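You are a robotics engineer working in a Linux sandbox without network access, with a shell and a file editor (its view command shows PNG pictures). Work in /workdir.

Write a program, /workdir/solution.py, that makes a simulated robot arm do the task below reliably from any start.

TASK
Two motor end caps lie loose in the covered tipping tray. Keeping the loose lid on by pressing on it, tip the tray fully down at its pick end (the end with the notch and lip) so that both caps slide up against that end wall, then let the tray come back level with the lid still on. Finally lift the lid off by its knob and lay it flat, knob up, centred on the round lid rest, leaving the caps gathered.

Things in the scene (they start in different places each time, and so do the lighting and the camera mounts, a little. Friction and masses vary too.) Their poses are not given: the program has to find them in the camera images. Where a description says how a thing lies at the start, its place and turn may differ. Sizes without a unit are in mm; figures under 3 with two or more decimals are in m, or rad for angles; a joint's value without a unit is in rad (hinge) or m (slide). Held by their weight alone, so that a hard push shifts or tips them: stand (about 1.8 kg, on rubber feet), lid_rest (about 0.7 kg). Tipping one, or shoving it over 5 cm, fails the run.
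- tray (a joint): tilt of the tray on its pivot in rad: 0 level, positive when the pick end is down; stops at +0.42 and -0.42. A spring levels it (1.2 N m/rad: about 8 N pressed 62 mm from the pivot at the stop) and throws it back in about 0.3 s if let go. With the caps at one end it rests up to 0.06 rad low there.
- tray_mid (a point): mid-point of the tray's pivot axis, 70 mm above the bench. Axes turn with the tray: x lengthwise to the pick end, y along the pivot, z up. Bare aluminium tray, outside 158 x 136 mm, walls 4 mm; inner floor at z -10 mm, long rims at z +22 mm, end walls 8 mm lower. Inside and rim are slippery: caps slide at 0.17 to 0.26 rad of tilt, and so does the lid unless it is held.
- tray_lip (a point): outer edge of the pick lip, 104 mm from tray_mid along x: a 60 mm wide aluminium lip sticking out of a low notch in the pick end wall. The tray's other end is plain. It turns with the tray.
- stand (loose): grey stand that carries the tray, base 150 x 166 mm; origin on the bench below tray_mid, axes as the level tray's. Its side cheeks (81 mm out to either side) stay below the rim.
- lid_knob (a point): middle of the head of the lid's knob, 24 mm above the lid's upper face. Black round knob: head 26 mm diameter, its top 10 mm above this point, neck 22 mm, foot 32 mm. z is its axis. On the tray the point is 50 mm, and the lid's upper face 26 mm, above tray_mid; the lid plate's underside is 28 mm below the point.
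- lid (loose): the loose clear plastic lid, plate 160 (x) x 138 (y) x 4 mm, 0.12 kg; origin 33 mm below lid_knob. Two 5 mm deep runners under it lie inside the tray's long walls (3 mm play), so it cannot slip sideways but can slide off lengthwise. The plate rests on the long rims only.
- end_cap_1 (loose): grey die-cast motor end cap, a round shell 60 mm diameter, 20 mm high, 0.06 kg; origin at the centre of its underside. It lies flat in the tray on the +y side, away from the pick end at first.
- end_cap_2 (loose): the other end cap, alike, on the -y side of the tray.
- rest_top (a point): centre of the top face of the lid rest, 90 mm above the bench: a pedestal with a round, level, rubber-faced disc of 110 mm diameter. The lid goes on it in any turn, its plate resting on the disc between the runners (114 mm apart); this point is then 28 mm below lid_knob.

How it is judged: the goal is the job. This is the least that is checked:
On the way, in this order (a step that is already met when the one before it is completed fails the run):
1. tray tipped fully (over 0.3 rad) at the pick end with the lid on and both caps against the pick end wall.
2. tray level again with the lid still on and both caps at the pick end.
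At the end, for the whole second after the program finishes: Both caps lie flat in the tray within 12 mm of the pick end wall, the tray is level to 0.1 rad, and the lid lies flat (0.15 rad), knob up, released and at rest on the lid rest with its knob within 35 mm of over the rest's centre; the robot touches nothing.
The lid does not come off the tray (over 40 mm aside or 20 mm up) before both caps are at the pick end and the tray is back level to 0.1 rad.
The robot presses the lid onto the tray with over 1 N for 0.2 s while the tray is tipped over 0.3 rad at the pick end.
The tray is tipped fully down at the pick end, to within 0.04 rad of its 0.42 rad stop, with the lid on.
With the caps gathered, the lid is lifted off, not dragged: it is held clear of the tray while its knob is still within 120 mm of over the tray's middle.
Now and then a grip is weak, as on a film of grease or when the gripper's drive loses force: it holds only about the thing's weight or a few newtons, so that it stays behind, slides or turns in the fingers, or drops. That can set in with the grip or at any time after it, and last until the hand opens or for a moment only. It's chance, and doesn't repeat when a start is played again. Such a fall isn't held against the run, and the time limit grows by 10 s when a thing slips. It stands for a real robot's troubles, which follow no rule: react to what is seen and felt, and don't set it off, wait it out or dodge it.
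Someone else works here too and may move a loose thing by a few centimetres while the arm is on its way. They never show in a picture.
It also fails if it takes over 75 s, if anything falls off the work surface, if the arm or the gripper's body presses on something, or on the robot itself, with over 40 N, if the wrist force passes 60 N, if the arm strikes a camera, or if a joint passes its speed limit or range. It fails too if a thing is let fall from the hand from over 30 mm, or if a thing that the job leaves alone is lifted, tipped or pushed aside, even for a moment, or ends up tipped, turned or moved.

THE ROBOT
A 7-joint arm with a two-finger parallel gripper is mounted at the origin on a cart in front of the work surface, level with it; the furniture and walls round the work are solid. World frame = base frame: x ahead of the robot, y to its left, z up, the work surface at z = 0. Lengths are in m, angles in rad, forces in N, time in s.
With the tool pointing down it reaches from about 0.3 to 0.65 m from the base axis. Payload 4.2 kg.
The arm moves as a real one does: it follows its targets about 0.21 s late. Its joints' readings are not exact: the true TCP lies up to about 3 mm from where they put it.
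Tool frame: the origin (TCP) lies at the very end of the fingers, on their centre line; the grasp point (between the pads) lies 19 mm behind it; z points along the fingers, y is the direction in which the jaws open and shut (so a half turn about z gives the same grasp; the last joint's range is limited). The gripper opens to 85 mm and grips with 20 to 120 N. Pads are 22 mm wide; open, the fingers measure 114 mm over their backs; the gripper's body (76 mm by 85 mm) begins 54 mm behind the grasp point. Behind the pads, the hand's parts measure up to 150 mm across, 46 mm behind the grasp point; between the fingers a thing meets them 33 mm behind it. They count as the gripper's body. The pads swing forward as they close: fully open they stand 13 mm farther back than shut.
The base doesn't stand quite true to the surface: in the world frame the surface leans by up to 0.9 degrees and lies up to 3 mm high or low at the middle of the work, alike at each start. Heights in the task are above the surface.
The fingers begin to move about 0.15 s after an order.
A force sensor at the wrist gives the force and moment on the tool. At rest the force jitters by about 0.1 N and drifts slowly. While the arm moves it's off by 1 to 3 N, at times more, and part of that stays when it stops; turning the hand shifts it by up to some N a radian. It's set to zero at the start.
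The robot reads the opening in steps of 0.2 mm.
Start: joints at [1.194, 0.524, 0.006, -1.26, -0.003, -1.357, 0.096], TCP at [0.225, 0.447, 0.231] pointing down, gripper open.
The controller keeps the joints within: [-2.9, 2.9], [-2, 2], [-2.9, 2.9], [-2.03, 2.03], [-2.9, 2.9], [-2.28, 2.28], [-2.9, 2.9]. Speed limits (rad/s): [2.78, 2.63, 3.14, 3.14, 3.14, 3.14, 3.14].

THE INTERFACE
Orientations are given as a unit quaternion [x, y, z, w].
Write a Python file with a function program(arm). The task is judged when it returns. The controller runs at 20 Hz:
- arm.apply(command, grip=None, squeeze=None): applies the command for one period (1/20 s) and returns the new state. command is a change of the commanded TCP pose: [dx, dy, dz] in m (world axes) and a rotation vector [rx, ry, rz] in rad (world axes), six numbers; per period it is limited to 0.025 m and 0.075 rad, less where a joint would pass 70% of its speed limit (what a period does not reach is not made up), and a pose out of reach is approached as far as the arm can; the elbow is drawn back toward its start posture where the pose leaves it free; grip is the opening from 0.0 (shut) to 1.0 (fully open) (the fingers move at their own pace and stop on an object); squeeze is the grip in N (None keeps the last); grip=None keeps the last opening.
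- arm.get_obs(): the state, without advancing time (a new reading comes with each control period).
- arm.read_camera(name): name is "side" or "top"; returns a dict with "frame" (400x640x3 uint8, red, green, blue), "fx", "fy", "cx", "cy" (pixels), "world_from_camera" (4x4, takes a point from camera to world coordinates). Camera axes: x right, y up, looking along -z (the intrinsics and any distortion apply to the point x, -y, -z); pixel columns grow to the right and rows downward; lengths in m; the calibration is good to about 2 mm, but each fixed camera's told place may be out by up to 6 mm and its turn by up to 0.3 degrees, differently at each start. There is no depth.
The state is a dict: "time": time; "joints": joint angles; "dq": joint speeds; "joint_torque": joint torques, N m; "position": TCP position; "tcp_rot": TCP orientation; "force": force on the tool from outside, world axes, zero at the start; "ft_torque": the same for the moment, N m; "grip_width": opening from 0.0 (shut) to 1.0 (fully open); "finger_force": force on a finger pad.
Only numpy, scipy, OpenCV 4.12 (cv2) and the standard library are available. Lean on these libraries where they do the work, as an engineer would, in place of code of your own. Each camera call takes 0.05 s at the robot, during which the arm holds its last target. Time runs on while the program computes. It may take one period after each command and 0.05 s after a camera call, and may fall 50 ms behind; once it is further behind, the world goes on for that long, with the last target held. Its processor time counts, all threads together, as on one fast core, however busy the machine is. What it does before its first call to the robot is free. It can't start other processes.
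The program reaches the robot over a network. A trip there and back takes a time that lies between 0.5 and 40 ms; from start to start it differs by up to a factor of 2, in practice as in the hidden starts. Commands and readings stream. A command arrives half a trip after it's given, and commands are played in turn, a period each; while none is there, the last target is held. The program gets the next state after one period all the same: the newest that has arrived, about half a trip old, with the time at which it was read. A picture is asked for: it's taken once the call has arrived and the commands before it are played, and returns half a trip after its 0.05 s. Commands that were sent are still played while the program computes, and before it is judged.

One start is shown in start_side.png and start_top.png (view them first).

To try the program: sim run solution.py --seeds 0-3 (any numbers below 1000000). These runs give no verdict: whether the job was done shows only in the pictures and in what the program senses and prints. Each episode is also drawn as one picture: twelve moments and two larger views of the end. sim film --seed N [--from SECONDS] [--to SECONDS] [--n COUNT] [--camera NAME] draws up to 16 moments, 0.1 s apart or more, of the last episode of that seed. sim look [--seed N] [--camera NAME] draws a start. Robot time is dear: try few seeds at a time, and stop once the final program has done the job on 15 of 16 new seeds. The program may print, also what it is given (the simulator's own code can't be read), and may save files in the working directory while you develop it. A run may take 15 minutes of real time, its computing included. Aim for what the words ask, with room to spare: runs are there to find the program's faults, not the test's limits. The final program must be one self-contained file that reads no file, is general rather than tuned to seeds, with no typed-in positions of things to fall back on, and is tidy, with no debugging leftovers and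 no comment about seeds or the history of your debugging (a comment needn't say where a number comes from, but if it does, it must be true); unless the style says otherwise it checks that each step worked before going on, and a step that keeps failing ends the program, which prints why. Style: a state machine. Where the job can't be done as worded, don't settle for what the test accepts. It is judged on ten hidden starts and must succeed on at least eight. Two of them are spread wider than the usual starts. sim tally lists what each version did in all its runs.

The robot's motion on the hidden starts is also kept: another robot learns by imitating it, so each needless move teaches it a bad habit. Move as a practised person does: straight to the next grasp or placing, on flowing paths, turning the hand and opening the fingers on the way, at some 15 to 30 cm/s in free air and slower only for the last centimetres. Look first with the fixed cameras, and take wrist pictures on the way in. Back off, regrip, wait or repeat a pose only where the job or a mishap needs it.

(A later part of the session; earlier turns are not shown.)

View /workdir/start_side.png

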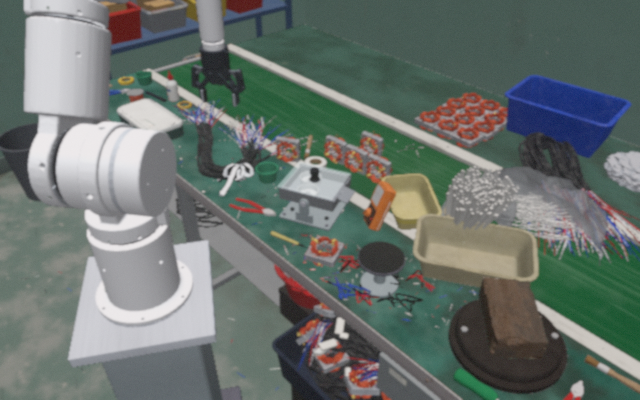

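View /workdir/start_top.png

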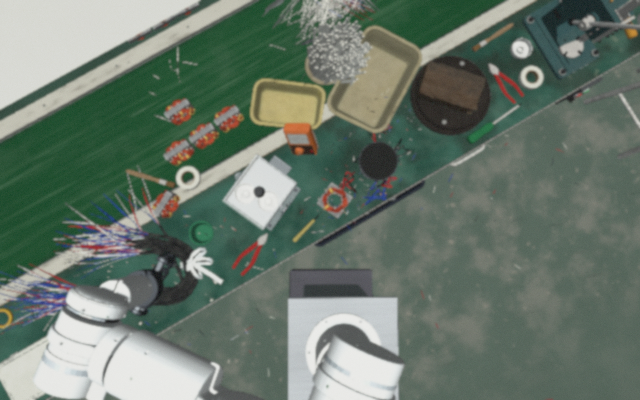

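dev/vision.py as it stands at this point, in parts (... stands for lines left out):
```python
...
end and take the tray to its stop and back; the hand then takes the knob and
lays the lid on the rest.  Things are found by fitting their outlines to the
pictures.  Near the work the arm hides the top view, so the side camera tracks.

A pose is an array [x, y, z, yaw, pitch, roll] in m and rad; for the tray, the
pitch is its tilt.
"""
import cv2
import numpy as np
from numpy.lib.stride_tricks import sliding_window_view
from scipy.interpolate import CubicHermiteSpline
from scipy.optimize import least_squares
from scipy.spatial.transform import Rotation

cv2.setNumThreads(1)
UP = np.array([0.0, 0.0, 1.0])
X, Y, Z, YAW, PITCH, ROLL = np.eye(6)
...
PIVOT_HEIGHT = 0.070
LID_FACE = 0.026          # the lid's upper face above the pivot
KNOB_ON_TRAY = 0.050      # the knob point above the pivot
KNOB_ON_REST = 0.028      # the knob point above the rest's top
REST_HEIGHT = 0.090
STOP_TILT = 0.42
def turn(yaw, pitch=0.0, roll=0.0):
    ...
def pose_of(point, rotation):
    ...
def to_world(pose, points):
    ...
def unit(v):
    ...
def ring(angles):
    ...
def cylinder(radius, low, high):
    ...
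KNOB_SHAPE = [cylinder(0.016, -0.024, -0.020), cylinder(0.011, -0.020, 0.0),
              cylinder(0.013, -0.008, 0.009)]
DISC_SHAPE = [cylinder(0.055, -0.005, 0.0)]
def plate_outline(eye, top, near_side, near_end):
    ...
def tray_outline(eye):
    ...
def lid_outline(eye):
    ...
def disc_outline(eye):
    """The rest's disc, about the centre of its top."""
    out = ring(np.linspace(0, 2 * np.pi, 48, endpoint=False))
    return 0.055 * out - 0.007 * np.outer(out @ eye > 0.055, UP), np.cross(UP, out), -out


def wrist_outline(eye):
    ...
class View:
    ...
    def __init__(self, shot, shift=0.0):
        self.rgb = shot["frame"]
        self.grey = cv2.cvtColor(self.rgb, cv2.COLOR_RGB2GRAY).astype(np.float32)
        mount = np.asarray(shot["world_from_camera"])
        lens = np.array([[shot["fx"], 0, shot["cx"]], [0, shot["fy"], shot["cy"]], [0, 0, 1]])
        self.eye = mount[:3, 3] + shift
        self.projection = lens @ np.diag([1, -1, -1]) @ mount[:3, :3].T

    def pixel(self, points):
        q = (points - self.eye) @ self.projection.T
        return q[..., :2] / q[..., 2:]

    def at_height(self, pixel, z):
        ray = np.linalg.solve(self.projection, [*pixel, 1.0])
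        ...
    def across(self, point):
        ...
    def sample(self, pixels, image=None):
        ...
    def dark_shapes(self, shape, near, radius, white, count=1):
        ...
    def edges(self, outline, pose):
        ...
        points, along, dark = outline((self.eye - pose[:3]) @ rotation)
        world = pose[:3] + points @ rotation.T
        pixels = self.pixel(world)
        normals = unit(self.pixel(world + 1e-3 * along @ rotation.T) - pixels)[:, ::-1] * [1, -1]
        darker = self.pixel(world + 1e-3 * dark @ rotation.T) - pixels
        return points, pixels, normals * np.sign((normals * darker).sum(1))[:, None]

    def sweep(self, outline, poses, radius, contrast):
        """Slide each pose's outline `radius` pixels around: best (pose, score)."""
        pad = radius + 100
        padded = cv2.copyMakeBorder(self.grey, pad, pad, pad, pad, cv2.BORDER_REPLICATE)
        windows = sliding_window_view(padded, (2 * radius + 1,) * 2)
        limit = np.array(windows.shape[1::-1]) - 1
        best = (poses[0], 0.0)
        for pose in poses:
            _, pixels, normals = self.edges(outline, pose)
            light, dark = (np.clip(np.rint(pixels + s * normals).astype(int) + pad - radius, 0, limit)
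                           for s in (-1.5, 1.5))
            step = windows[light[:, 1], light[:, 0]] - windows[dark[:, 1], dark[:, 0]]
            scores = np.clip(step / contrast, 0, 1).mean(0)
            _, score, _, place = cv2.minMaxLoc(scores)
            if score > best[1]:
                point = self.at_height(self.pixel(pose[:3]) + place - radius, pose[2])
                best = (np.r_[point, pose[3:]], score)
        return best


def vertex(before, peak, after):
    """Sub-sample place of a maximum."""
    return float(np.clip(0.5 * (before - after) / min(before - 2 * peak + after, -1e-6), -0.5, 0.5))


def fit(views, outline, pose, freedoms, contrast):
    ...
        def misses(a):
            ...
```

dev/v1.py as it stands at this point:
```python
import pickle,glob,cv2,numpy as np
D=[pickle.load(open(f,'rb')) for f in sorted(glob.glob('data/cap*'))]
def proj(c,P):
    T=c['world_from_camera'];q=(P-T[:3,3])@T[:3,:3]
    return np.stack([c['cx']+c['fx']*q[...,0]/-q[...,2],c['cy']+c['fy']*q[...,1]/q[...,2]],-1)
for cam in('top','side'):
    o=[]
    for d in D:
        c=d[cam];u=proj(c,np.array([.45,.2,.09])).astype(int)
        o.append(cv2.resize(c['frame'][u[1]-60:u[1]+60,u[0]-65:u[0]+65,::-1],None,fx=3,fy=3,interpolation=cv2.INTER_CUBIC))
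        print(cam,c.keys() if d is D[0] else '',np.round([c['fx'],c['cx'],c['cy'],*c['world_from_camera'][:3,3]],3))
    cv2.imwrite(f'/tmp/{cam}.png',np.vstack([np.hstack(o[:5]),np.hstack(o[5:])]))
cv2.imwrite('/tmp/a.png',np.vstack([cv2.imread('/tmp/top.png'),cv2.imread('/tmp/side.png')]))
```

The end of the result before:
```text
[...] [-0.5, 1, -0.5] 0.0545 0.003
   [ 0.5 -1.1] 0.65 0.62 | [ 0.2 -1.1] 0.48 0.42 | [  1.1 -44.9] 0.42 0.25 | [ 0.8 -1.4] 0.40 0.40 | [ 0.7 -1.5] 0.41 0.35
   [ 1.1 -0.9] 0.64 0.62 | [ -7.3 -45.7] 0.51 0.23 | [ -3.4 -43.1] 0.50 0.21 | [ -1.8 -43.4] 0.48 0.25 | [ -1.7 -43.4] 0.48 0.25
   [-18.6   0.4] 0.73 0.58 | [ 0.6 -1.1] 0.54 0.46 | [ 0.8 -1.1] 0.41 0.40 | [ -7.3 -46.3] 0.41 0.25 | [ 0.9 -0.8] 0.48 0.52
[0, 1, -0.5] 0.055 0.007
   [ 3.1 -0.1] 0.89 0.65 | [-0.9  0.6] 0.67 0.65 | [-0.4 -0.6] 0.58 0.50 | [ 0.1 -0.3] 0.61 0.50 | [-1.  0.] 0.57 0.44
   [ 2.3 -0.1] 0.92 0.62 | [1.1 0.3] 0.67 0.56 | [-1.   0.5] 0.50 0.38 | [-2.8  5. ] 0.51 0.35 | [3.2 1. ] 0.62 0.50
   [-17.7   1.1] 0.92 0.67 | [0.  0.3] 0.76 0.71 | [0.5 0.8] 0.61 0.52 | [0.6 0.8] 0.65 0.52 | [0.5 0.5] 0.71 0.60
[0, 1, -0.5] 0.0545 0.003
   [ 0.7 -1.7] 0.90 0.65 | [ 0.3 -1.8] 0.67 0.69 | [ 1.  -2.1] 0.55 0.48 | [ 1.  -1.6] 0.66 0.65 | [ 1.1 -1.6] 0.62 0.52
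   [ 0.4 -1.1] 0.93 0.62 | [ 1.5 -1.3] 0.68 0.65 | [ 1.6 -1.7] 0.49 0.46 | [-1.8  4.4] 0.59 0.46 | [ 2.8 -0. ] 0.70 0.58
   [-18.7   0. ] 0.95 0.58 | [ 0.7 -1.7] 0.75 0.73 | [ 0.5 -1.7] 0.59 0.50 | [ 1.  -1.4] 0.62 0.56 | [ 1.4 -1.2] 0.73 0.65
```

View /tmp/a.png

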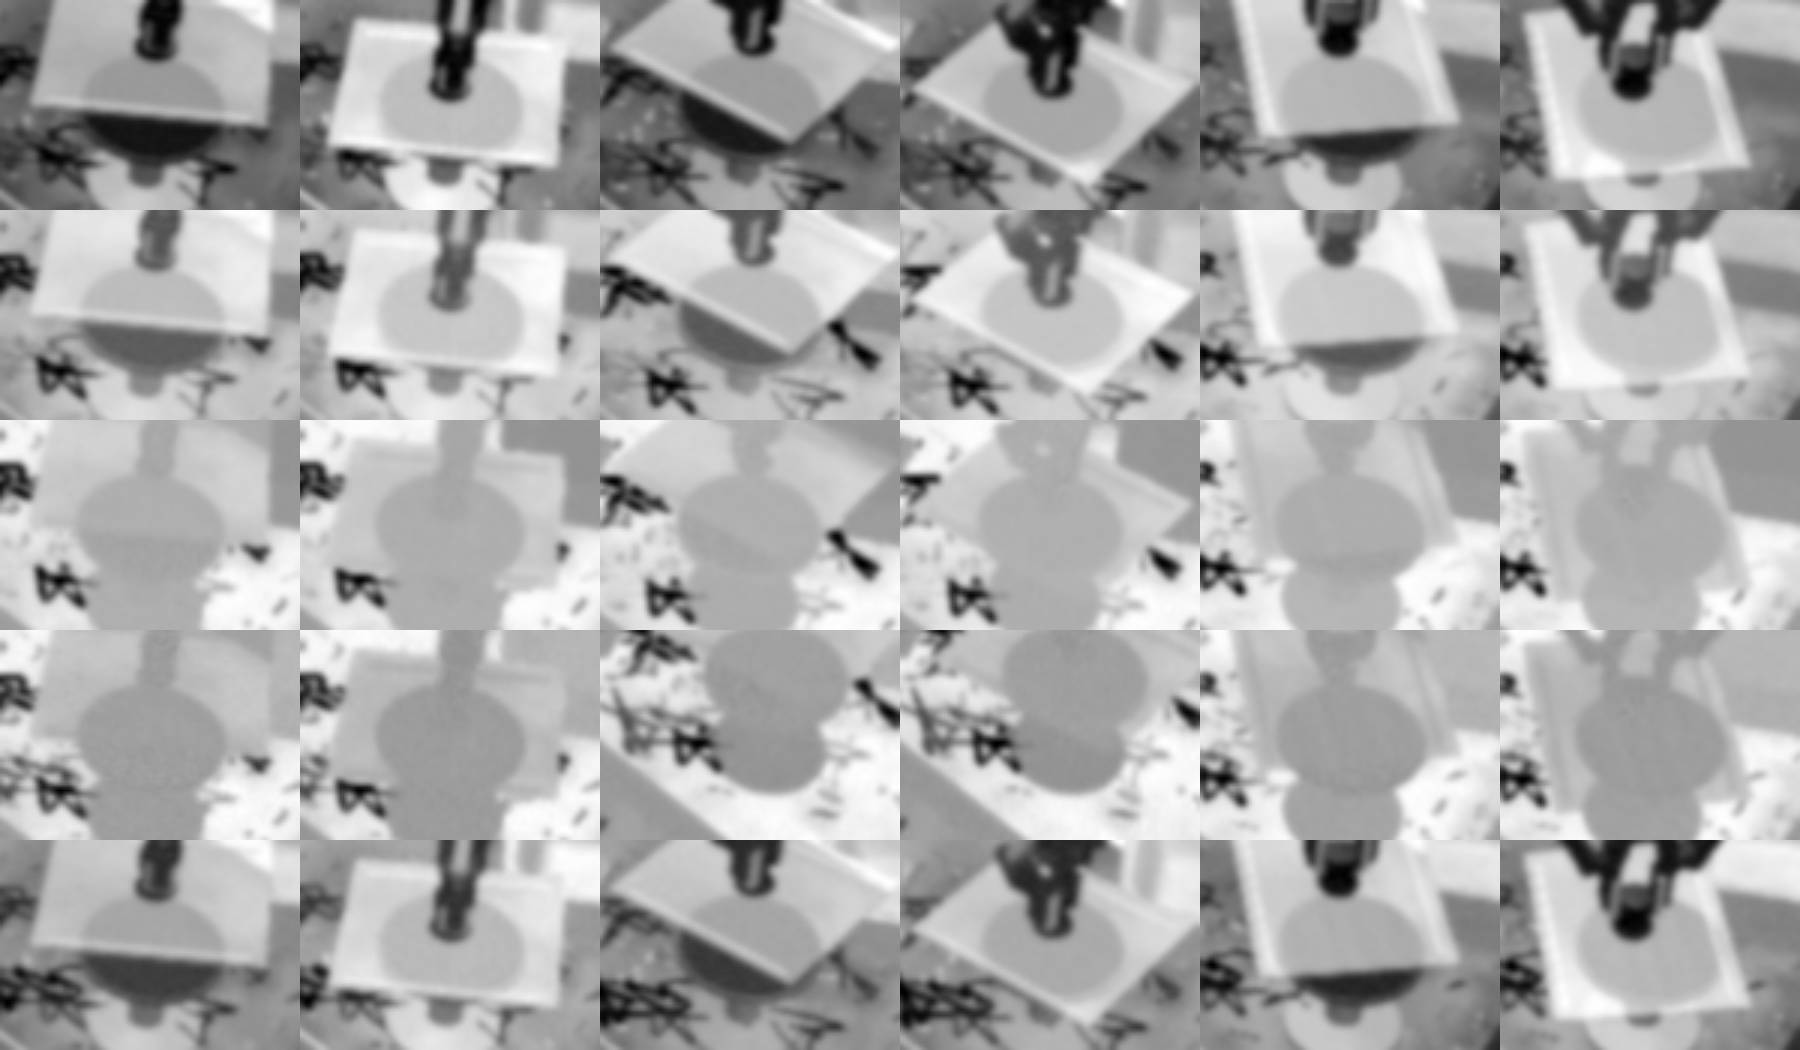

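```bash
cd /workdir; python3 - <<'E'
s=open('dev/vision.py').read()
s=s.replace("0.055 * out - 0.007 * np.outer(out @ eye > 0.055, UP)","0.0545 * out - 0.003 * np.outer(out @ eye > 0, UP)")
s=s.replace("import cv2\n","import copy\n\nimport cv2\n")
s=s.replace('''    def pixel(self, points):''','''    def mixed(self, weights, white=255.0):
        """The same view with another mix of red, green and blue for its grey."""
        view = copy.copy(self)
        grey = cv2.transform(self.rgb.astype(np.float32), np.float32([weights]))
        view.grey = cv2.GaussianBlur(np.minimum(grey, white), (0, 0), 0.6)
        return view

    def pixel(self, points):''')
a=s.index("    def sweep(");b=s.index("def vertex")
s=s[:a]+'''    def sweep(self, outline, poses, reach, contrast):
        """Slide each pose's outline up to `reach` m, level: the best (pose, score)."""
        centre = poses[0][:3]
        bounds = self.pixel(centre + cylinder(reach, 0, 0)) - self.pixel(centre)
        half = np.ceil(np.abs(bounds).max(0)).astype(int)
        allowed = np.zeros(2 * half[::-1] + 1, np.uint8)
        cv2.fillConvexPoly(allowed, cv2.convexHull(np.int32(np.rint(bounds + half))), 1)
        windows = sliding_window_view(self.grey, allowed.shape)
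        limit = np.array(windows.shape[1::-1]) - 1
        best = (poses[0], 0.0)
        for pose in poses:
            _, pixels, normals = self.edges(outline, pose)
            light, dark = (np.clip(np.rint(pixels + s * normals).astype(int) - half, 0, limit)
                           for s in (-1.5, 1.5))
            step = windows[light[:, 1], light[:, 0]] - windows[dark[:, 1], dark[:, 0]]
            _, score, _, place = cv2.minMaxLoc(np.clip(step / contrast, 0, 1).mean(0), allowed)
            if score > best[1]:
                point = self.at_height(self.pixel(pose[:3]) + place - half, pose[2])
                best = (np.r_[point, pose[3:]], score)
        return best


'''+s[b:]
s+='''

def best_lid_turn(views, knob, tilts):
    """The turn about `knob` that lays the lid's outline best on edges: (pose, score)."""
    angles = np.array([(yaw, pitch, roll) for yaw in np.linspace(0, np.pi, 60, endpoint=False)
                       for pitch in tilts for roll in tilts])
    rotations = Rotation.from_euler("ZYX", angles).as_matrix().transpose(0, 2, 1)
    points, _, dark = lid_outline(UP)
    scores = 0.0
    for view in views:
        light, shade = (view.sample(view.pixel(knob + (points + s * dark) @ rotations))
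                        for s in (-0.005, 0.005))
        scores = scores + np.clip((light - shade) / 50, 0, 1).mean(1) / len(views)
    return np.r_[knob, angles[scores.argmax()]], scores.max()


def lip_evidence(top, tray):
    """How much the tray's +x end looks like the lip: a plain grey tab with edges."""
    def colours(xs, ys):
        points = np.stack(np.broadcast_arrays(*np.meshgrid(xs, ys), -0.005), -1)
        return top.sample(top.pixel(to_world(tray, points)), top.rgb).reshape(-1, 3).astype(float)

    xs, ys = np.linspace(0.090, 0.098, 3), np.linspace(-0.022, 0.022, 7)
    floor = np.median(colours(np.linspace(-0.06, 0.06, 7), 2 * ys))
    tab = colours(xs, ys)
    shade = tab.mean(1) / floor
    grey = (np.ptp(tab, axis=1) < 0.16 * tab.mean(1)) & (shade > 0.4) & (shade < 0.88)
    around = np.vstack([colours([0.112], ys), colours(xs, [-0.038, 0.038])])
    apart = np.linalg.norm(around - np.median(tab, axis=0), axis=1) > 30
    return 0.7 * grey.mean() + 0.3 * apart.mean()


def in_reach(point):
    return 0.25 < np.hypot(*point[:2]) < 0.72


def find_tray(top):
    """The covered tray anywhere in the top view: (tray pose, knob point) or None."""
    middle = top.at_height(np.array(top.grey.shape[::-1]) / 2, PIVOT_HEIGHT + KNOB_ON_TRAY)
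    knobs = [p for p, _ in top.dark_shapes(KNOB_SHAPE, middle, 400, 200, count=8) if in_reach(p)]
    if not knobs:
        return None
    lid, score = max((best_lid_turn([top], p, [0.0]) for p in knobs), key=lambda found: found[1])
    if score < 0.45:
        return None
    knob, _ = top.dark_shapes(KNOB_SHAPE, lid[:3], 4, 150)[0]
    tray, _ = fit([top], tray_outline, np.r_[knob - KNOB_ON_TRAY * UP, lid[3:]],
                  [0.01 * X, 0.01 * Y, 0.1 * YAW], 30)
    ends = [tray, tray + np.pi * YAW]
    evidence = [lip_evidence(top, end) for end in ends]
    return (ends[np.argmax(evidence)], knob) if np.ptp(evidence) > 0.15 else None


def find_rest(top, side):
    """The rest's disc anywhere in the top view, confirmed from the side: a pose or None."""
    middle = top.at_height(np.array(top.grey.shape[::-1]) / 2, REST_HEIGHT)
    for point, score in top.dark_shapes(DISC_SHAPE, middle, 400, 80, count=4):
        if score > 0.6 and in_reach(point):
            rest = track_rest(side, np.r_[point, 0, 0, 0], 0.025)
            if rest is not None:
                return rest
    return None


def track_rest(side, rest, reach):
    """The rest near its last pose, or None.  In green minus red the lid hardly shows."""
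    pose, score = side.mixed([-0.5, 1, 0]).sweep(disc_outline, [rest], reach, 12)
    pose, share = fit([side.mixed([-1, 1, 0])], disc_outline, pose, [0.01 * X, 0.01 * Y], 12)
    return pose if score > 0.5 and share > 0.3 else None


def track_tray(side, tray, reach):
    """The covered tray near its last pose, or None."""
    pose, _ = side.sweep(tray_outline, [tray + a * YAW for a in np.linspace(-0.42, 0.42, 15)], reach, 40)
    pose, share = fit([side], tray_outline, pose, [0.01 * X, 0.01 * Y, 0.1 * YAW], 30)
    return pose if share > 0.45 else None


def track_lid(side, lid, freedoms):
    """The lid alone, near the pose it should have, or None."""
    guesses = [lid + a * YAW for a in np.linspace(-0.4, 0.4, 11)]
    pose, _ = side.sweep(lid_outline, guesses, 0.025, 30)
    freedoms = np.array(freedoms)
    pose = lid + (pose - lid) * YAW + amounts_for(side, lid[:3], pose[:3], freedoms[:, :3]) @ freedoms
    pose, share = fit([side], lid_outline, pose, freedoms, 30)
    return pose if share > 0.5 else None


def amounts_for(view, start, end, moves):
    """The least amounts of `moves` that take `start` onto the line of sight to `end`."""
    across = view.across(end)
    return np.linalg.lstsq(across @ moves.T, across @ (end - start), rcond=None)[0]


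def find_fallen_lid(top, side, near):
    """The lid, knob up at any height and slant, within about 0.2 m of `near`, or None."""
    knobs = []
    for point, score in top.dark_shapes(KNOB_SHAPE, np.r_[near[:2], 0.05], 70, 130, count=10):
        rungs = [top.at_height(top.pixel(point), z) for z in np.arange(0.025, 0.145, 0.01)]
        seen, side_score = max((side.dark_shapes(KNOB_SHAPE, p, 3, 110)[0] for p in rungs),
                               key=lambda found: found[1])
        sight = unit(point - top.eye)
        knob = point + sight * amounts_for(side, point, seen, sight[None])
        knobs.append((score + side_score, knob))
    knobs.sort(key=lambda found: -found[0])
    lid, _ = max((best_lid_turn([top, side], knob, np.linspace(-0.6, 0.6, 9)) for _, knob in knobs[:3]),
                 key=lambda found: found[1])
    lid, share = fit([top, side], lid_outline, lid,
                     [0.003 * X, 0.003 * Y, 0.003 * Z, 0.1 * YAW, 0.1 * PITCH, 0.1 * ROLL], 30)
    return lid if share > 0.4 and in_reach(lid) else None


def caps_left_behind(side, tray):
    return False
'''
open('dev/vision.py','w').write(s)
E
cat > dev/motion.py <<'E'


# ------------------------------------------------------------------ motion

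PERIOD = 0.05
FLIP = np.diag([1.0, -1.0, -1.0])   # hand frame: the tool frame with z up the wrist
JAW_SPAN = 0.085
FREE_SPEED = 0.28
TURN_SPEED = 1.25
ACCELERATION = 1.2
FORCE_LIMIT = 35.0
STILL = np.zeros(3)


class StepFailed(Exception):
    """A step did not work; `retry` is the state that can mend it, if any."""

    def __init__(self, reason, retry=None):
        super().__init__(reason)
        self.retry = retry


class Blocked(Exception):
    """The hand met a force that no step expects."""


class Hand:
    """Keeps the commanded pose and moves it along smooth paths."""

    def __init__(self, arm):
        self.arm = arm
        self.state = arm.get_obs()
        self.target, self.target_turn = self.point, self.rotation
        self.velocity = STILL

    @property
    def point(self):
        return np.array(self.state["position"])

    @property
    def rotation(self):
        return Rotation.from_quat(self.state["tcp_rot"]).as_matrix() @ FLIP

    @property
    def push(self):
        """Upward force on the hand."""
        return self.state["force"][2]

    @property
    def width(self):
        return self.state["grip_width"] * JAW_SPAN

    def step(self, point=None, rotation=None, width=None, guarded=True):
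        """Command one period."""
        point = self.target if point is None else point
        rotation = self.target_turn if rotation is None else rotation
        move = point - self.target
        spin = Rotation.from_matrix(rotation @ self.target_turn.T).as_rotvec()
        self.state = self.arm.apply(np.r_[move, spin], grip=None if width is None else width / JAW_SPAN,
                                    squeeze=SQUEEZE)
        self.target, self.target_turn, self.velocity = point, rotation, move / PERIOD
        if guarded and np.linalg.norm(self.state["force"]) > FORCE_LIMIT:
            raise Blocked

    def path(self, legs, rotation=None, turning=(0.0, 1.0)):
        """Poses, one a period, along legs of (end point, end velocity, top speed).

        The hand turns to `rotation` during the `turning` share of the time.
        """
        points, velocities, times = [self.target], [self.velocity], [0.0]
        for point, velocity, speed in legs:
            length = np.linalg.norm(point - points[-1])
            ends = np.linalg.norm(velocity) + np.linalg.norm(velocities[-1])
            by_speed = 1.5 * length / (speed + ends / 4)
            by_acceleration = (np.sqrt(ends ** 2 + 2 / 3 * ACCELERATION * length) - ends) * 3 / ACCELERATION
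            times.append(times[-1] + max(by_speed, by_acceleration, 2 * PERIOD))
            points.append(point)
            velocities.append(velocity)
        start = self.target_turn
        spin = STILL if rotation is None else Rotation.from_matrix(rotation @ start.T).as_rotvec()
        turn_time = 1.5 * np.linalg.norm(spin) / TURN_SPEED / (turning[1] - turning[0])
        count = int(np.ceil(max(times[-1], turn_time) / PERIOD))
        curve = CubicHermiteSpline(np.array(times) * count * PERIOD / times[-1], points, velocities)
        for i in range(1, count + 1):
            share = np.interp(i / count, turning, (0, 1))
            turned = Rotation.from_rotvec(spin * share ** 2 * (3 - 2 * share)).as_matrix()
            yield curve(i * PERIOD), turned @ start

    def move(self, legs, rotation=None, width=None, turning=(0.0, 1.0), watch=None):
        """Follow a path; `watch` is called each period and may raise."""
        for point, turned in self.path(legs, rotation, turning):
            self.step(point, turned, width)
            if watch:
                watch()

    def settle(self, tolerance, width=None):
        """Let the lagging arm come up to its target."""
        for _ in range(10):
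            if np.linalg.norm(self.point - self.target) < tolerance:
                break
            self.step(width=width)

    def give_way(self):
        """End a push on something rigid, against which the servo would wind up."""
        self.step(np.r_[self.target[:2], self.point[2] + 0.0006], guarded=False)
        self.velocity = STILL

    def nearest_grip(self, rotation, *places):
        """`rotation` or its half turn: the nearer one that keeps the last joint in range."""
        def cost(option):
            change = option @ self.target_turn.T
            yaw = np.arctan2(change[1, 0], change[0, 0])
            swings = [np.arctan2(p[1], p[0]) - np.arctan2(self.point[1], self.point[0]) for p in places]
            return abs(yaw) + 10 * any(abs(self.state["joints"][6] + s - yaw) > 2.6 for s in swings)

        return min((rotation, rotation @ turn(np.pi)), key=cost)


# --------------------------------------------------------------------- job

PRESS_RADIUS = 0.054      # from the pivot to the fingertips' edge that bears on the lid
TIP_EDGE = 0.010          # from that edge to the TCP
GRIP_DEPTH = 0.013        # the TCP below the knob point
OPEN_WIDTH = 0.055
SQUEEZE = 40.0
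HOVER = 0.045             # clears the knob
CARRY_LIFT = 0.055
RUNNER_PLAY = 0.002
MAX_TRIES = 4
TIME_LIMIT = 70.0


class Job:
    """The state machine: each state is a method that returns the next state."""

    def __init__(self, arm):
        self.arm = arm
        self.hand = Hand(arm)
        self.shift = {"top": np.zeros(3), "side": np.zeros(3)}
        self.tray = self.rest = self.lid = None     # poses
        self.knob_on_tray = None                    # in the tray's frame
        self.touch_height = None                    # of the fingertips on the level lid
        self.grip = None                            # the lid's (point, rotation) in the hand's frame
        self.gathered = False

    def run(self):
        state, failures = self.survey, {}
        while state:
            try:
                try:
                    state = state()
                except Blocked:
                    raise self.back_off() from None
            except StepFailed as failure:
                name = state.__name__
                failures[name] = failures.get(name, 0) + 1
                if not failure.retry or failures[name] >= MAX_TRIES or self.hand.state["time"] > TIME_LIMIT:
                    print(f"Stopped in {name}: {failure}")
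                    return
                print(f"{name}: {failure}; going on with {failure.retry.__name__}")
                state = failure.retry
        print("Done: the tray was tipped to its stop and the lid lies on its rest.")

    # Helpers

    def look(self, camera="side"):
        view = View(self.arm.read_camera(camera), self.shift[camera])
        return view

    def back_off(self):
        """Retreat from an unexpected contact; returns the failure to report."""
        hand = self.hand
        hand.step(hand.target + np.clip(hand.point - hand.target, -0.014, 0.014), guarded=False)
        hand.velocity = STILL
        for point, rotation in hand.path([(hand.point + 0.02 * UP, STILL, 0.06)]):
            hand.step(point, rotation, guarded=False)
        retry = self.carry if self.grip else self.find_lid if self.gathered else self.approach
        return StepFailed("the hand ran into something", retry)

    def press_point(self, tilt):
        """Where the TCP is when the fingertips hold the tray at `tilt`."""
        edge = to_world(np.r_[self.tray[:4], tilt, 0], [PRESS_RADIUS, 0, LID_FACE])
        return edge + TIP_EDGE * turn(self.tray[3])[:, 0]

    def arc_point(self, height):
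        """The point at `height` on the way the fingertips go while they tip the tray."""
        arc = np.array([self.press_point(tilt) for tilt in np.linspace(0.7, -0.04, 12)])
        return np.r_[[np.interp(height, arc[:, 2], arc[:, i]) for i in (0, 1)], height]

    def calibrate(self, side):
        """With the tray held at its stop, bring the scene into line with the arm's readings.

        The wrist in the picture gives two directions and the two contacts the third.
        """
        tcp = self.hand.point
        normal = turn(self.tray[3], STOP_TILT)[:, 2]
        rows = [np.eye(3) / 0.004, normal / 0.0015, UP / 0.0025]
        values = [np.zeros(3), normal @ (tcp - self.press_point(STOP_TILT)) / 0.0015,
                  (self.touch_height - self.press_point(self.tray[4])[2]) / 0.0025]
        pale = side.mixed([0.3, 0.4, 0.3], white=130)
        wrist, _ = pale.sweep(wrist_outline, [np.r_[tcp, 0, 0, 0]], 0.02, 70)
        wrist, share = fit([pale], wrist_outline, wrist, [0.01 * X, 0.01 * Y], 30)
        if share > 0.6:
            rows.append(side.across(tcp) / 0.001)
            values.append(side.across(tcp) @ (tcp - wrist[:3]) / 0.001)
        error = np.linalg.lstsq(np.vstack(rows), np.hstack(values), rcond=None)[0]
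        DEBUG('calib', error * 1e3, share, side.across(tcp) @ (tcp - wrist[:3]) * 1e3, values[1] * 1.5, values[2] * 2.5)
        for point in (self.tray[:3], self.rest[:3], *self.shift.values()):
            point += error

    def check_grip(self):
        if self.hand.width < 0.018:
            raise StepFailed("the lid slipped out of the fingers", self.find_lid)

    def placing(self, side, height):
        """The hand's (point, rotation) that holds the lid level `height` over its place.

        The runners point at the side camera, which measures best across its line of sight.
        """
        point, rotation = self.grip
        sight = self.rest[:3] - side
        lid = turn(np.arctan2(sight[1], sight[0]))
        hand = self.hand.nearest_grip(lid @ rotation.T, self.rest)
        return self.rest[:3] + (KNOB_ON_REST + height) * UP - hand @ point, hand

    def sight_placing(self, reach):
        """Update the rest and the lid's seat in the hand; returns the sideways miss."""
        hand = self.hand
        side = self.look()
        tcp, rotation = hand.point, hand.rotation
        rest = track_rest(side, self.rest, reach)
        expected = pose_of(tcp + rotation @ self.grip[0], rotation @ self.grip[1])
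        lid = track_lid(side, expected, [0.004 * X, 0.004 * Y, 0.006 * Z, 0.1 * YAW, 0.05 * PITCH])
        DEBUG('sight', hand.state['time'], None if rest is None else (rest - self.rest)[:2] * 1e3, None if lid is None else (lid - expected) * 1e3)
        if rest is None or lid is None:
            raise StepFailed("cannot see the lid and its rest", self.carry)
        self.rest = rest
        self.grip = ((lid[:3] - tcp) @ rotation, rotation.T @ turn(*lid[3:]))
        return self.side_miss(lid)

    def side_miss(self, lid):
        """How far the disc is off the middle between the lid's runners."""
        return abs((lid[:3] - self.rest[:3]) @ turn(lid[3])[:, 1])

    def lies_on_rest(self, lid):
        return (self.side_miss(lid) < 1.5 * RUNNER_PLAY and np.abs(lid[4:]).max() < 0.1
                and np.linalg.norm(lid[:3] - self.rest[:3] - KNOB_ON_REST * UP) < 0.015)

    # States

    def survey(self):
        """Find the tray and the rest, and make the two cameras agree on the knob."""
        top, side = self.look("top"), self.look("side")
        found = find_tray(top)
        if found is None:
            raise StepFailed("cannot find the tray and its lip", self.survey)
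        tray, from_top = found
        from_side, score = side.dark_shapes(KNOB_SHAPE, from_top, 12, 110)[0]
        rest = find_rest(top, side)
        if score < 0.55 or rest is None:
            raise StepFailed("cannot find the knob and the rest in both pictures", self.survey)
        across = side.across(from_side)[0]
        gap = from_side - from_top
        knob = from_top + 0.25 * gap + 0.25 * across * (across @ gap)
        tray[:3] += knob - from_top
        tray[4] = -0.03     # the caps weigh the far end down a little
        side.eye += knob - from_side
        self.tray = track_tray(side, tray, 0.015)
        if self.tray is None:
            raise StepFailed("cannot make out the tray from the side", self.survey)
        self.shift = {"top": knob - from_top, "side": knob - from_side}
        self.side_eye = side.eye
        self.rest = rest + np.r_[knob - from_side, 0, 0, 0]
        self.knob_on_tray = (knob - self.tray[:3]) @ turn(*self.tray[3:])
        DEBUG('survey', self.tray * 1e3, (self.tray - tray) * 1e3, self.rest * 1e3, self.knob_on_tray * 1e3)
        return self.approach

    def approach(self):
        """Bring the shut fingers over the pick end; see that the tray is still there."""
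        hand = self.hand
        above = self.press_point(0) + HOVER * UP
        hand.move([(above, -0.06 * UP, FREE_SPEED)], hand.nearest_grip(turn(self.tray[3]), above), width=0.0)
        tray = track_tray(self.look(), self.tray, 0.055)
        DEBUG('approach', hand.state['time'], None if tray is None else (tray - self.tray) * 1e3)
        if tray is None:
            hand.velocity = STILL
            raise StepFailed("lost sight of the tray", self.approach)
        before = self.press_point(0)
        if np.linalg.norm((tray - self.tray)[:2]) > 0.006 or abs((tray - self.tray)[3]) > 0.06:
            self.tray = tray
        if np.linalg.norm(self.press_point(0) - before) > 0.012:
            hand.velocity = STILL
            raise StepFailed("the tray was moved", self.approach)
        return self.tip

    def tip(self):
        """Press the lid down along the tray's arc until the stop is felt."""
        hand = self.hand
        level = self.press_point(self.tray[4])[2]
        travel = level - self.press_point(STOP_TILT)[2]
        hand.move([(self.arc_point(level + 0.008), -0.045 * UP, 0.12)],
                  hand.nearest_grip(turn(self.tray[3]), self.tray), width=0.0)
        self.touch_height, free = None, hand.push
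        pushes = [free]
        while True:
            state = hand.state
            if self.touch_height is None and (state["finger_force"] > 0.3 or hand.push > free + 2.5):
                self.touch_height = hand.point[2] + 0.002
            touch = min(level, hand.point[2]) if self.touch_height is None else self.touch_height
            left = hand.target[2] - (touch - travel)
            if self.touch_height is not None and hand.push > free + 8 and hand.push > min(pushes[-3:]) + 3:
                break
            if left < -0.012 or hand.point[2] < level - 0.045:
                hand.move([(self.press_point(0) + HOVER * UP, STILL, 0.05)])
                raise StepFailed("did not feel the tray's stop", self.approach)
            pushes.append(hand.push)
            speed = np.clip(4 * (left - 0.003), 0.006, 0.045)
            hand.step(self.arc_point(hand.target[2] - speed * PERIOD))
        DEBUG('stop', hand.state['time'], 'level', level * 1e3, 'touch', self.touch_height * 1e3, 'travel', travel * 1e3, (self.touch_height - hand.point[2]) * 1e3, hand.push)
        hand.give_way()
        return self.hold

    def hold(self):
        """Stay at the stop while the caps finish their slide, and check the tilt."""
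        hand = self.hand
        for _ in range(6):
            hand.step(hand.target + UP * 2e-5 * max(hand.push - 15, 0))
        side = self.look()
        tipped, share = fit([side], tray_outline, np.r_[self.tray[:4], STOP_TILT, 0],
                            [0.002 * X, 0.002 * Y, 0.1 * PITCH], 30)
        DEBUG('hold', tipped[4], share, hand.push)
        travel = (self.touch_height - hand.point[2]) / (self.press_point(0) - self.press_point(STOP_TILT))[2]
        if travel < 0.7:
            hand.move([(self.press_point(0) + HOVER * UP, STILL, 0.05)])
            raise StepFailed("the tray stopped short of its stop", self.approach)
        self.calibrate(side)
        return self.level

    def level(self):
        """Let the spring bring the tray back under the fingertips; check lid and caps."""
        hand = self.hand
        start, end = hand.target[2], self.touch_height + 0.004
        aside = hand.target - self.arc_point(start)
        for share in np.linspace(0, 1, 19)[1:]:
            hand.step(self.arc_point(start + (end - start) * share ** 2 * (2 - share)) + aside)
        hand.step(hand.target + 0.002 * UP)
        side = self.look()
        tray, share = fit([side], tray_outline, np.r_[self.tray[:4], 0.04, 0],
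                          [0.002 * X, 0.002 * Y, 0.05 * PITCH], 30)
        knob = to_world(np.r_[self.tray[:4], 0.04, 0], self.knob_on_tray)
        seen, score = side.dark_shapes(KNOB_SHAPE, knob, 8, 110)[0]
        DEBUG('level', hand.state['time'], (tray - self.tray) * 1e3, tray[4], share, (seen - knob) @ turn(tray[3]) * 1e3, score, hand.state['finger_force'])
        if share < 0.3 or abs(tray[4]) > 0.2:
            raise StepFailed("the tray did not come back level with its lid")
        if caps_left_behind(side, tray):
            raise StepFailed("a cap is not at the pick end", self.tip)
        self.gathered = True
        self.tray[4] = 0.04
        self.lid = np.r_[seen if score > 0.7 else knob, self.tray[3:]]
        return self.take_from_tray

    def take_from_tray(self):
        """Open the fingers and slide them along the lid to either side of the knob."""
        hand = self.hand
        goal = to_world(self.lid, -GRIP_DEPTH * UP)
        toward = unit((goal - hand.target) * [1, 1, 0])
        rise = np.r_[hand.target[:2] + 0.008 * toward[:2], goal[2] + 0.004]
        hand.move([(rise, 0.06 * toward, 0.05), (goal, STILL, 0.12)],
                  hand.nearest_grip(turn(*self.lid[3:]), goal), OPEN_WIDTH)
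        return self.close

    def take_from_above(self):
        """Come down on the knob along its axis."""
        hand = self.hand
        axis = turn(*self.lid[3:])[:, 2]
        goal = self.lid[:3] - GRIP_DEPTH * axis
        rotation = hand.nearest_grip(turn(*self.lid[3:]), goal)
        above = goal + HOVER * axis
        legs = [(above, -0.08 * axis, FREE_SPEED)]
        if np.linalg.norm((above - hand.target)[:2]) > 0.05:
            clear = np.r_[above[:2], max(above[2] + 0.02, self.tray[2] + 0.09)]
            legs.insert(0, (clear, -0.1 * UP, FREE_SPEED))
        hand.move(legs, rotation, OPEN_WIDTH, turning=(0.0, 0.85))
        hand.move([(goal, STILL, 0.08)])
        return self.close

    def close(self):
        """Shut the fingers on the knob and check the grip."""
        hand = self.hand
        hand.settle(0.006)
        for _ in range(20):
            before = hand.width
            hand.step(width=0.0)
            if hand.width < 0.032 and before - hand.width < 0.001:
                break
        DEBUG('close', hand.state['time'], hand.width * 1e3, hand.state['finger_force'], hand.state['force'])
        if not 0.020 < hand.width < 0.030:
            raise StepFailed("the fingers missed the knob", self.find_lid)
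        self.grip = (GRIP_DEPTH * UP, np.eye(3))
        return self.carry

    def carry(self):
        """Lift the lid straight off and take it over the rest."""
        hand = self.hand
        goal, rotation = self.placing(self.side_eye, 0.032)
        height = max(self.tray[2] + KNOB_ON_TRAY - GRIP_DEPTH + CARRY_LIFT, hand.target[2])
        way = (goal - hand.target) * [1, 1, 0]
        legs = [(np.r_[hand.target[:2], max(height - 0.025, hand.target[2] + 0.005)], 0.1 * UP, 0.15)]
        if np.linalg.norm(way) > 0.15:
            legs.append((np.r_[hand.target[:2], height] + 0.05 * unit(way), 0.22 * unit(way), FREE_SPEED))
            legs.append((np.r_[goal[:2], height] - 0.06 * unit(way), 0.22 * unit(way), FREE_SPEED))
        hand.move(legs[:1], watch=self.check_grip)
        hand.move(legs[1:] + [(goal, -0.04 * UP, FREE_SPEED)], rotation, turning=(0.05, 0.95), watch=self.check_grip)
        return self.place

    def place(self):
        """Steer the runners to either side of the disc and lower the lid until it bears."""
        hand = self.hand
        before = self.rest
        self.sight_placing(0.06)
        if np.linalg.norm(self.rest - before) > 0.012:
            goal, rotation = self.placing(self.side_eye, 0.025)
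            hand.move([(goal, -0.03 * UP, 0.15)], rotation, watch=self.check_grip)
        goal, rotation = self.placing(self.side_eye, 0.011)
        hand.move([(goal, -0.015 * UP, 0.06)], rotation, watch=self.check_grip)
        for _ in range(3):
            hand.step(hand.target - 0.012 * PERIOD * UP)
        self.sight_placing(0.02)
        goal, _ = self.placing(self.side_eye, 0.0)
        pushes = [hand.push]
        while hand.push < np.median(pushes[:8]) + 3.0:
            if hand.target[2] < goal[2] - 0.022:
                raise StepFailed("did not feel the rest under the lid", self.carry)
            hand.step(hand.target + np.r_[0.5 * (goal - hand.target)[:2], -0.008 * PERIOD])
            self.check_grip()
            pushes.append(hand.push)
        DEBUG('contact', hand.state['time'], (hand.point - goal) * 1e3, hand.point[2] * 1e3, hand.push)
        hand.give_way()
        miss = self.sight_placing(0.01)
        DEBUG('miss', miss * 1e3)
        if miss > 1.2 * RUNNER_PLAY:
            hand.move([(hand.target + 0.008 * UP, STILL, 0.05)], watch=self.check_grip)
            raise StepFailed("a runner came down on the disc", self.place)
        return self.release

    def release(self):
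        """Let go, rise clear, and check how the lid lies."""
        hand = self.hand
        point, rotation = self.grip
        self.lid = pose_of(hand.point + hand.rotation @ point, hand.rotation @ rotation)
        self.grip = None
        for _ in range(12):
            hand.step(width=OPEN_WIDTH)
            if hand.width > 0.028:
                break
        hand.move([(hand.target + 0.06 * UP, STILL, 0.18)])
        hand.settle(0.01)
        lid = track_lid(self.look(), self.lid, [0.01 * X, 0.01 * Y, 0.1 * YAW, 0.03 * PITCH])
        DEBUG('final', hand.state['time'], None if lid is None else ((lid - self.rest) * 1e3, self.side_miss(lid) * 1e3))
        if lid is None or not self.lies_on_rest(lid):
            raise StepFailed("the lid does not lie right on the rest", self.find_lid)
        return None

    def find_lid(self):
        """After a slip or a miss: open the hand and see where the lid is now."""
        hand = self.hand
        self.grip = None
        lost_at = hand.point
        self.lid = self.lid_on_seat(lost_at)
        if self.lid is None:
            bearing = np.arctan2(lost_at[1], lost_at[0]) + 0.6
            aside = 0.48 * ring([bearing])[0] + 0.22 * UP
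            up = np.r_[hand.target[:2] + 0.1 * hand.velocity[:2], max(hand.target[2] + 0.01, 0.17)]
            upright = hand.nearest_grip(turn(pose_of(lost_at, hand.target_turn)[3]), aside)
            hand.move([(up, 0.08 * UP, 0.2)], width=OPEN_WIDTH)
            hand.move([(aside, STILL, FREE_SPEED)], upright)
            for _ in range(3):
                top, side = self.look("top"), self.look("side")
                self.lid = find_fallen_lid(top, side, lost_at)
                if self.lid is not None:
                    break
            else:
                raise StepFailed("cannot find the lid lying knob up")
            rest = track_rest(side, self.rest, 0.06)
            self.rest = self.rest if rest is None else rest
        DEBUG('found', hand.state['time'], self.lid * 1e3)
        return None if self.lies_on_rest(self.lid) else self.take_from_above

    def lid_on_seat(self, lost_at):
        """If the lid was lost over the tray or the rest, look for it lying flat there."""
        hand = self.hand
        on_tray = np.r_[to_world(self.tray, self.knob_on_tray), self.tray[3:]]
        on_rest = np.r_[self.rest[:3] + KNOB_ON_REST * UP, pose_of(lost_at, hand.rotation)[3], 0, 0]
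        for seat, outline, origin in ((on_tray, tray_outline, -KNOB_ON_TRAY), (on_rest, lid_outline, 0.0)):
            if np.linalg.norm((lost_at - seat[:3])[:2]) < 0.04:
                hand.move([(seat[:3] + HOVER * UP, STILL, 0.15)], width=OPEN_WIDTH)
                hand.settle(0.01)
                side = self.look()
                knob, score = side.dark_shapes(KNOB_SHAPE, seat[:3], 10, 110)[0]
                guess = np.r_[to_world(np.r_[knob, seat[3:]], origin * UP), seat[3:]]
                pose, _ = side.sweep(outline, [guess + a * YAW for a in np.linspace(-0.3, 0.3, 11)], 0.008, 30)
                pose, share = fit([side], outline, pose, [0.005 * X, 0.005 * Y, 0.1 * YAW], 30)
                DEBUG('seat', (knob - seat[:3]) * 1e3, score, share, (pose - guess) * 1e3)
                if score > 0.6 and share > 0.6:
                    return np.r_[knob, pose[3:]]
        return None


def program(arm):
    Job(arm).run()
E
cat > dev/rec.py <<'E'

# --- development recorder
import pickle as _p, os as _os, time as _t, sys as _s
np.set_printoptions(precision=1,suppress=True,linewidth=200)
def DEBUG(*a): print(*[round(float(x),2) if isinstance(x,(float,np.floating)) else x for x in a])
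def _state():
    f=_s._getframe()
    while f and f.f_back and f.f_back.f_code.co_name!='run': f=f.f_back
    return f.f_code.co_name, f.f_locals.get('self')
class Rec:
    def __init__(s,a): s.a=a; s.log=[]; s.pics=[]
    def get_obs(s): return s.a.get_obs()
    def apply(s,c,grip=None,squeeze=None):
        tag,j=_state()
        if 'HOOK' in globals(): c,grip=HOOK(s,tag,j,c,grip)
        o=s.a.apply(c,grip=grip,squeeze=squeeze); s.log.append((np.array(c),grip,o,tag)); return o
    def read_camera(s,n):
        tag,j=_state();b=s.a.get_obs()
        d=s.a.read_camera(n); s.pics.append((n,d,s.a.get_obs(),tag,b,copy.deepcopy({k:v for k,v in vars(j).items() if k not in('arm','hand')}))); return d
_prog=program
def program(arm):
    r=Rec(arm)
    try: _prog(r)
    finally:
        f=f'/workdir/data/r_{_t.time_ns()%10**14//10**6}_{_os.getpid()}.pkl'
        _p.dump((r.log,r.pics),open(f,'wb')); print(f)
E
cat > dev/t6.py <<'E'
import sys;sys.path.insert(0,'dev')
from vision import *
import pickle,glob,time
np.set_printoptions(precision=1,suppress=True,linewidth=200)
D=[pickle.load(open(f,'rb')) for f in sorted(glob.glob('data/cap*'))]
tops=[d['top'] for d in D]+[dict(D[0]['top'],frame=cv2.imread(f'pics/look_{i}.png')[...,::-1].copy()) for i in range(3,50,2)]
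o=[]
for i,s in enumerate(tops):
    t=View(s);t0=time.time();r=find_tray(t)
    if r is None:print(i,None);continue
    tr,k=r;print(i,tr*1e3,round(lip_evidence(t,tr),2),round(lip_evidence(t,tr+np.pi*YAW),2),round(best_lid_turn([t],k,[0.])[1],2),[(p[:2]*1e3,round(s,2)) for p,s in t.dark_shapes(DISC_SHAPE,np.array([.4,.1,.09]),400,80,2)],find_rest(t,View(D[i]['side']))*1e3 if i<10 else '',round(time.time()-t0,3))
    g=np.stack(np.meshgrid(np.arange(-120,120)*1e-3,np.arange(90,-90,-1)*1e-3,[0.01]),-1)[:,:,0]
    o.append(t.sample(t.pixel(to_world(tr,g)),t.rgb))
o+=[o[0]*0]*(35-len(o))
cv2.imwrite('/tmp/a.png',np.vstack([np.hstack(o[i:i+7]) for i in range(0,35,7)])[...,::-1])
E
python3 dev/t6.py
```

View /tmp/a.png

```text
0 [ 409.1  274.9   70.  5155.8    0.     0. ] 1.0 0.0 0.99 [(array([ 559.7, -173.2]), 0.93), (array([ 667. , -295.5]), 0.58)] [ 557.5 -167.8   90.     0.     0.     0. ] 0.029
1 [ 392.1  303.4   70.  2433.3    0.     0. ] 1.0 0.0 1.0 [(array([ 572. , -178.4]), 0.9), (array([ 664. , -300.7]), 0.58)] [ 571.5 -180.3   90.     0.     0.     0. ] 0.023
2 [ 457.3  302.5   70.  2784.3    0.     0. ] 0.98 0.26 0.82 [(array([ 540.5, -135.6]), 0.89), (array([ 657.9, -289.3]), 0.58)] [ 544.3 -153.    90.     0.     0.     0. ] 0.022
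3 [ 482.9  246.1   70.  3280.3    0.     0. ] 1.0 0.24 0.65 [(array([ 549.7, -165.5]), 0.91), (array([ 664.4, -296.2]), 0.61)] [ 540.9 -167.8   90.     0.     0.     0. ] 0.02
4 [ 452.3  234.6   70.  5506.9    0.     0. ] 1.0 0.0 0.92 [(array([ 516.5, -111. ]), 0.91), (array([ 663.2, -296.7]), 0.58)] [ 520.2 -109.2   90.     0.     0.     0. ] 0.02
5 [ 477.6  282.7   70.  4953.1    0.     0. ] 1.0 0.24 0.86 [(array([559.1, -22.3]), 0.91), (array([ 926. , -219.4]), 0.58)] [557.5 -25.2  90.    0.    0.    0. ] 0.021
6 [ 464.5  251.1   70.  3684.1    0.     0. ] 1.0 0.16 0.71 [(array([ 511.3, -134.1]), 0.84), (array([302. , 477.7]), 0.57)] [ 512. -149.   90.    0.    0.    0.] 0.021
7 [ 465.4  289.8   70.  4584.7    0.     0. ] 1.0 0.64 0.91 [(array([ 554. , -131.3]), 0.91), (array([303.4, 472.1]), 0.6)] [ 548.2 -131.3   90.     0.     0.     0. ] 0.021
8 [ 411.2  292.9   70.  1727.2    0.     0. ] 1.0 0.06 0.99 [(array([542.5, -43.7]), 0.93), (array([316.4, 477.9]), 0.59)] [528.3 -50.8  90.    0.    0.    0. ] 0.02
9 [ 433.1  289.9   70.  1796.5    0.     0. ] 1.0 0.03 0.86 [(array([ 532.8, -156.5]), 0.88), (array([ 662.2, -298.9]), 0.57)] [ 530.5 -158.9   90.     0.     0.     0. ] 0.02
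10 [ 471.   234.8   70.  3236.9    0.     0. ] 1.0 0.16 0.67 [(array([ 526.5, -185.3]), 0.94), (array([ 638.2, -321.2]), 0.59)]  0.013
11 [ 476.1  312.5   70.  2776.3    0.     0. ] 0.98 0.22 0.8 [(array([ 558.1, -136.9]), 0.92), (array([ 676.6, -297.2]), 0.57)]  0.014
12 [ 409.1  274.9   70.  5155.3    0.     0. ] 1.0 0.0 0.99 [(array([ 559.7, -173.2]), 0.93), (array([ 667.1, -295.1]), 0.58)]  0.013
13 [ 399.7  306.1   70.  2419.5    0.     0. ] 1.0 0.0 1.0 [(array([ 572.6, -181.6]), 0.91), (array([ 662.9, -307.5]), 0.57)]  0.013
14 [ 442.3  259.1   70.  3683.     0.     0. ] 1.0 0.16 0.71 [(array([ 490.9, -132.4]), 0.89), (array([ 906.7, -211.7]), 0.57)]  0.015
15 [ 474.4  285.8   70.  4943.7    0.     0. ] 1.0 0.24 0.86 [(array([552.1, -20.1]), 0.91), (array([ 914.1, -219.6]), 0.58)]  0.013
16 [ 467.5  243.3   70.  5452.6    0.     0. ] 1.0 0.0 0.92 [(array([ 513.2, -106.3]), 0.91), (array([ 649.6, -300.4]), 0.58)]  0.014
17 [ 478.3  320.5   70.  4554.6    0.     0. ] 1.0 0.42 0.87 [(array([ 563.9, -113.6]), 0.93), (array([314.9, 510. ]), 0.6)]  0.014
18 [ 424.7  303.8   70.  1796.7    0.     0. ] 1.0 0.03 0.86 [(array([ 523.2, -144. ]), 0.88), (array([ 651.2, -287.2]), 0.57)]  0.015
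19 [ 413.6  279.4   70.  1688.4    0.     0. ] 1.0 0.03 0.99 [(array([531.4, -62.8]), 0.93), (array([ 913.7, -251.4]), 0.58)]  0.013
20 [ 461.9  272.8   70.  4113.8    0.     0. ] 1.0 0.17 0.71 [(array([541. , -29.3]), 0.9), (array([ 662.3, -268.3]), 0.58)]  0.014
21 [ 410.5  295.5   70.  3315.7    0.     0. ] 1.0 0.07 0.74 [(array([ 551.8, -224.1]), 0.73), (array([294. , 497.3]), 0.55)]  0.013
22 [ 473.3  249.9   70.  3524.6    0.     0. ] 1.0 0.16 0.72 [(array([491.2, -73.6]), 0.89), (array([329.4, 500. ]), 0.6)]  0.014
23 [ 497.2  285.7   70.  4780.9    0.     0. ] 1.0 0.35 0.84 [(array([ 573.2, -242.4]), 0.9), (array([317.6, 480.6]), 0.59)]  0.013
24 [ 440.7  278.6   70.  2226.9    0.     0. ] 1.0 0.18 0.72 [(array([ 566.7, -216.9]), 0.78), (array([285.3, 487.1]), 0.57)]  0.013
25 [ 472.3  274.2   70.  3424.9    0.     0. ] 1.0 0.73 0.77 [(array([ 526.2, -152.4]), 0.92), (array([ 656.4, -315.6]), 0.57)]  0.013
26 [ 429.8  274.1   70.  5317.     0.     0. ] 1.0 0.03 0.99 [(array([ 557.5, -180.4]), 0.94), (array([323.5, 475.7]), 0.59)]  0.013
27 [ 451.3  242.4   70.  5464.     0.     0. ] 0.86 0.05 1.0 [(array([ 542.6, -173.1]), 0.93), (array([313. , 493.7]), 0.59)]  0.014
28 [ 461.2  233.5   70.  3665.5    0.     0. ] 1.0 0.16 0.7 [(array([ 564.6, -132. ]), 0.89), (array([ 648. , -309.2]), 0.58)]  0.013
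29 [ 471.4  295.8   70.  3557.7    0.     0. ] 1.0 0.0 0.87 [(array([ 511.7, -107.9]), 0.89), (array([ 652.4, -290.4]), 0.56)]  0.013
30 [386.7 287.3  70.  134.    0.    0. ] 1.0 0.0 0.94 [(array([503.7, -48.8]), 0.88), (array([306.4, 505.7]), 0.55)]  0.013
31 [ 453.3  285.    70.  3684.4    0.     0. ] 1.0 0.48 0.72 [(array([ 508.2, -186.3]), 0.91), (array([304.4, 500.3]), 0.58)]  0.013
32 [416.3 294.9  70.  909.2   0.    0. ] 1.0 0.0 0.91 [(array([ 532.4, -217.2]), 0.85), (array([300.1, 480.7]), 0.61)]  0.013
33 [ 442.3  352.    70.  3835.4    0.     0. ] 0.98 0.19 0.66 [(array([ 549.1, -163.1]), 0.93), (array([ 643. , -285.1]), 0.59)]  0.013
```

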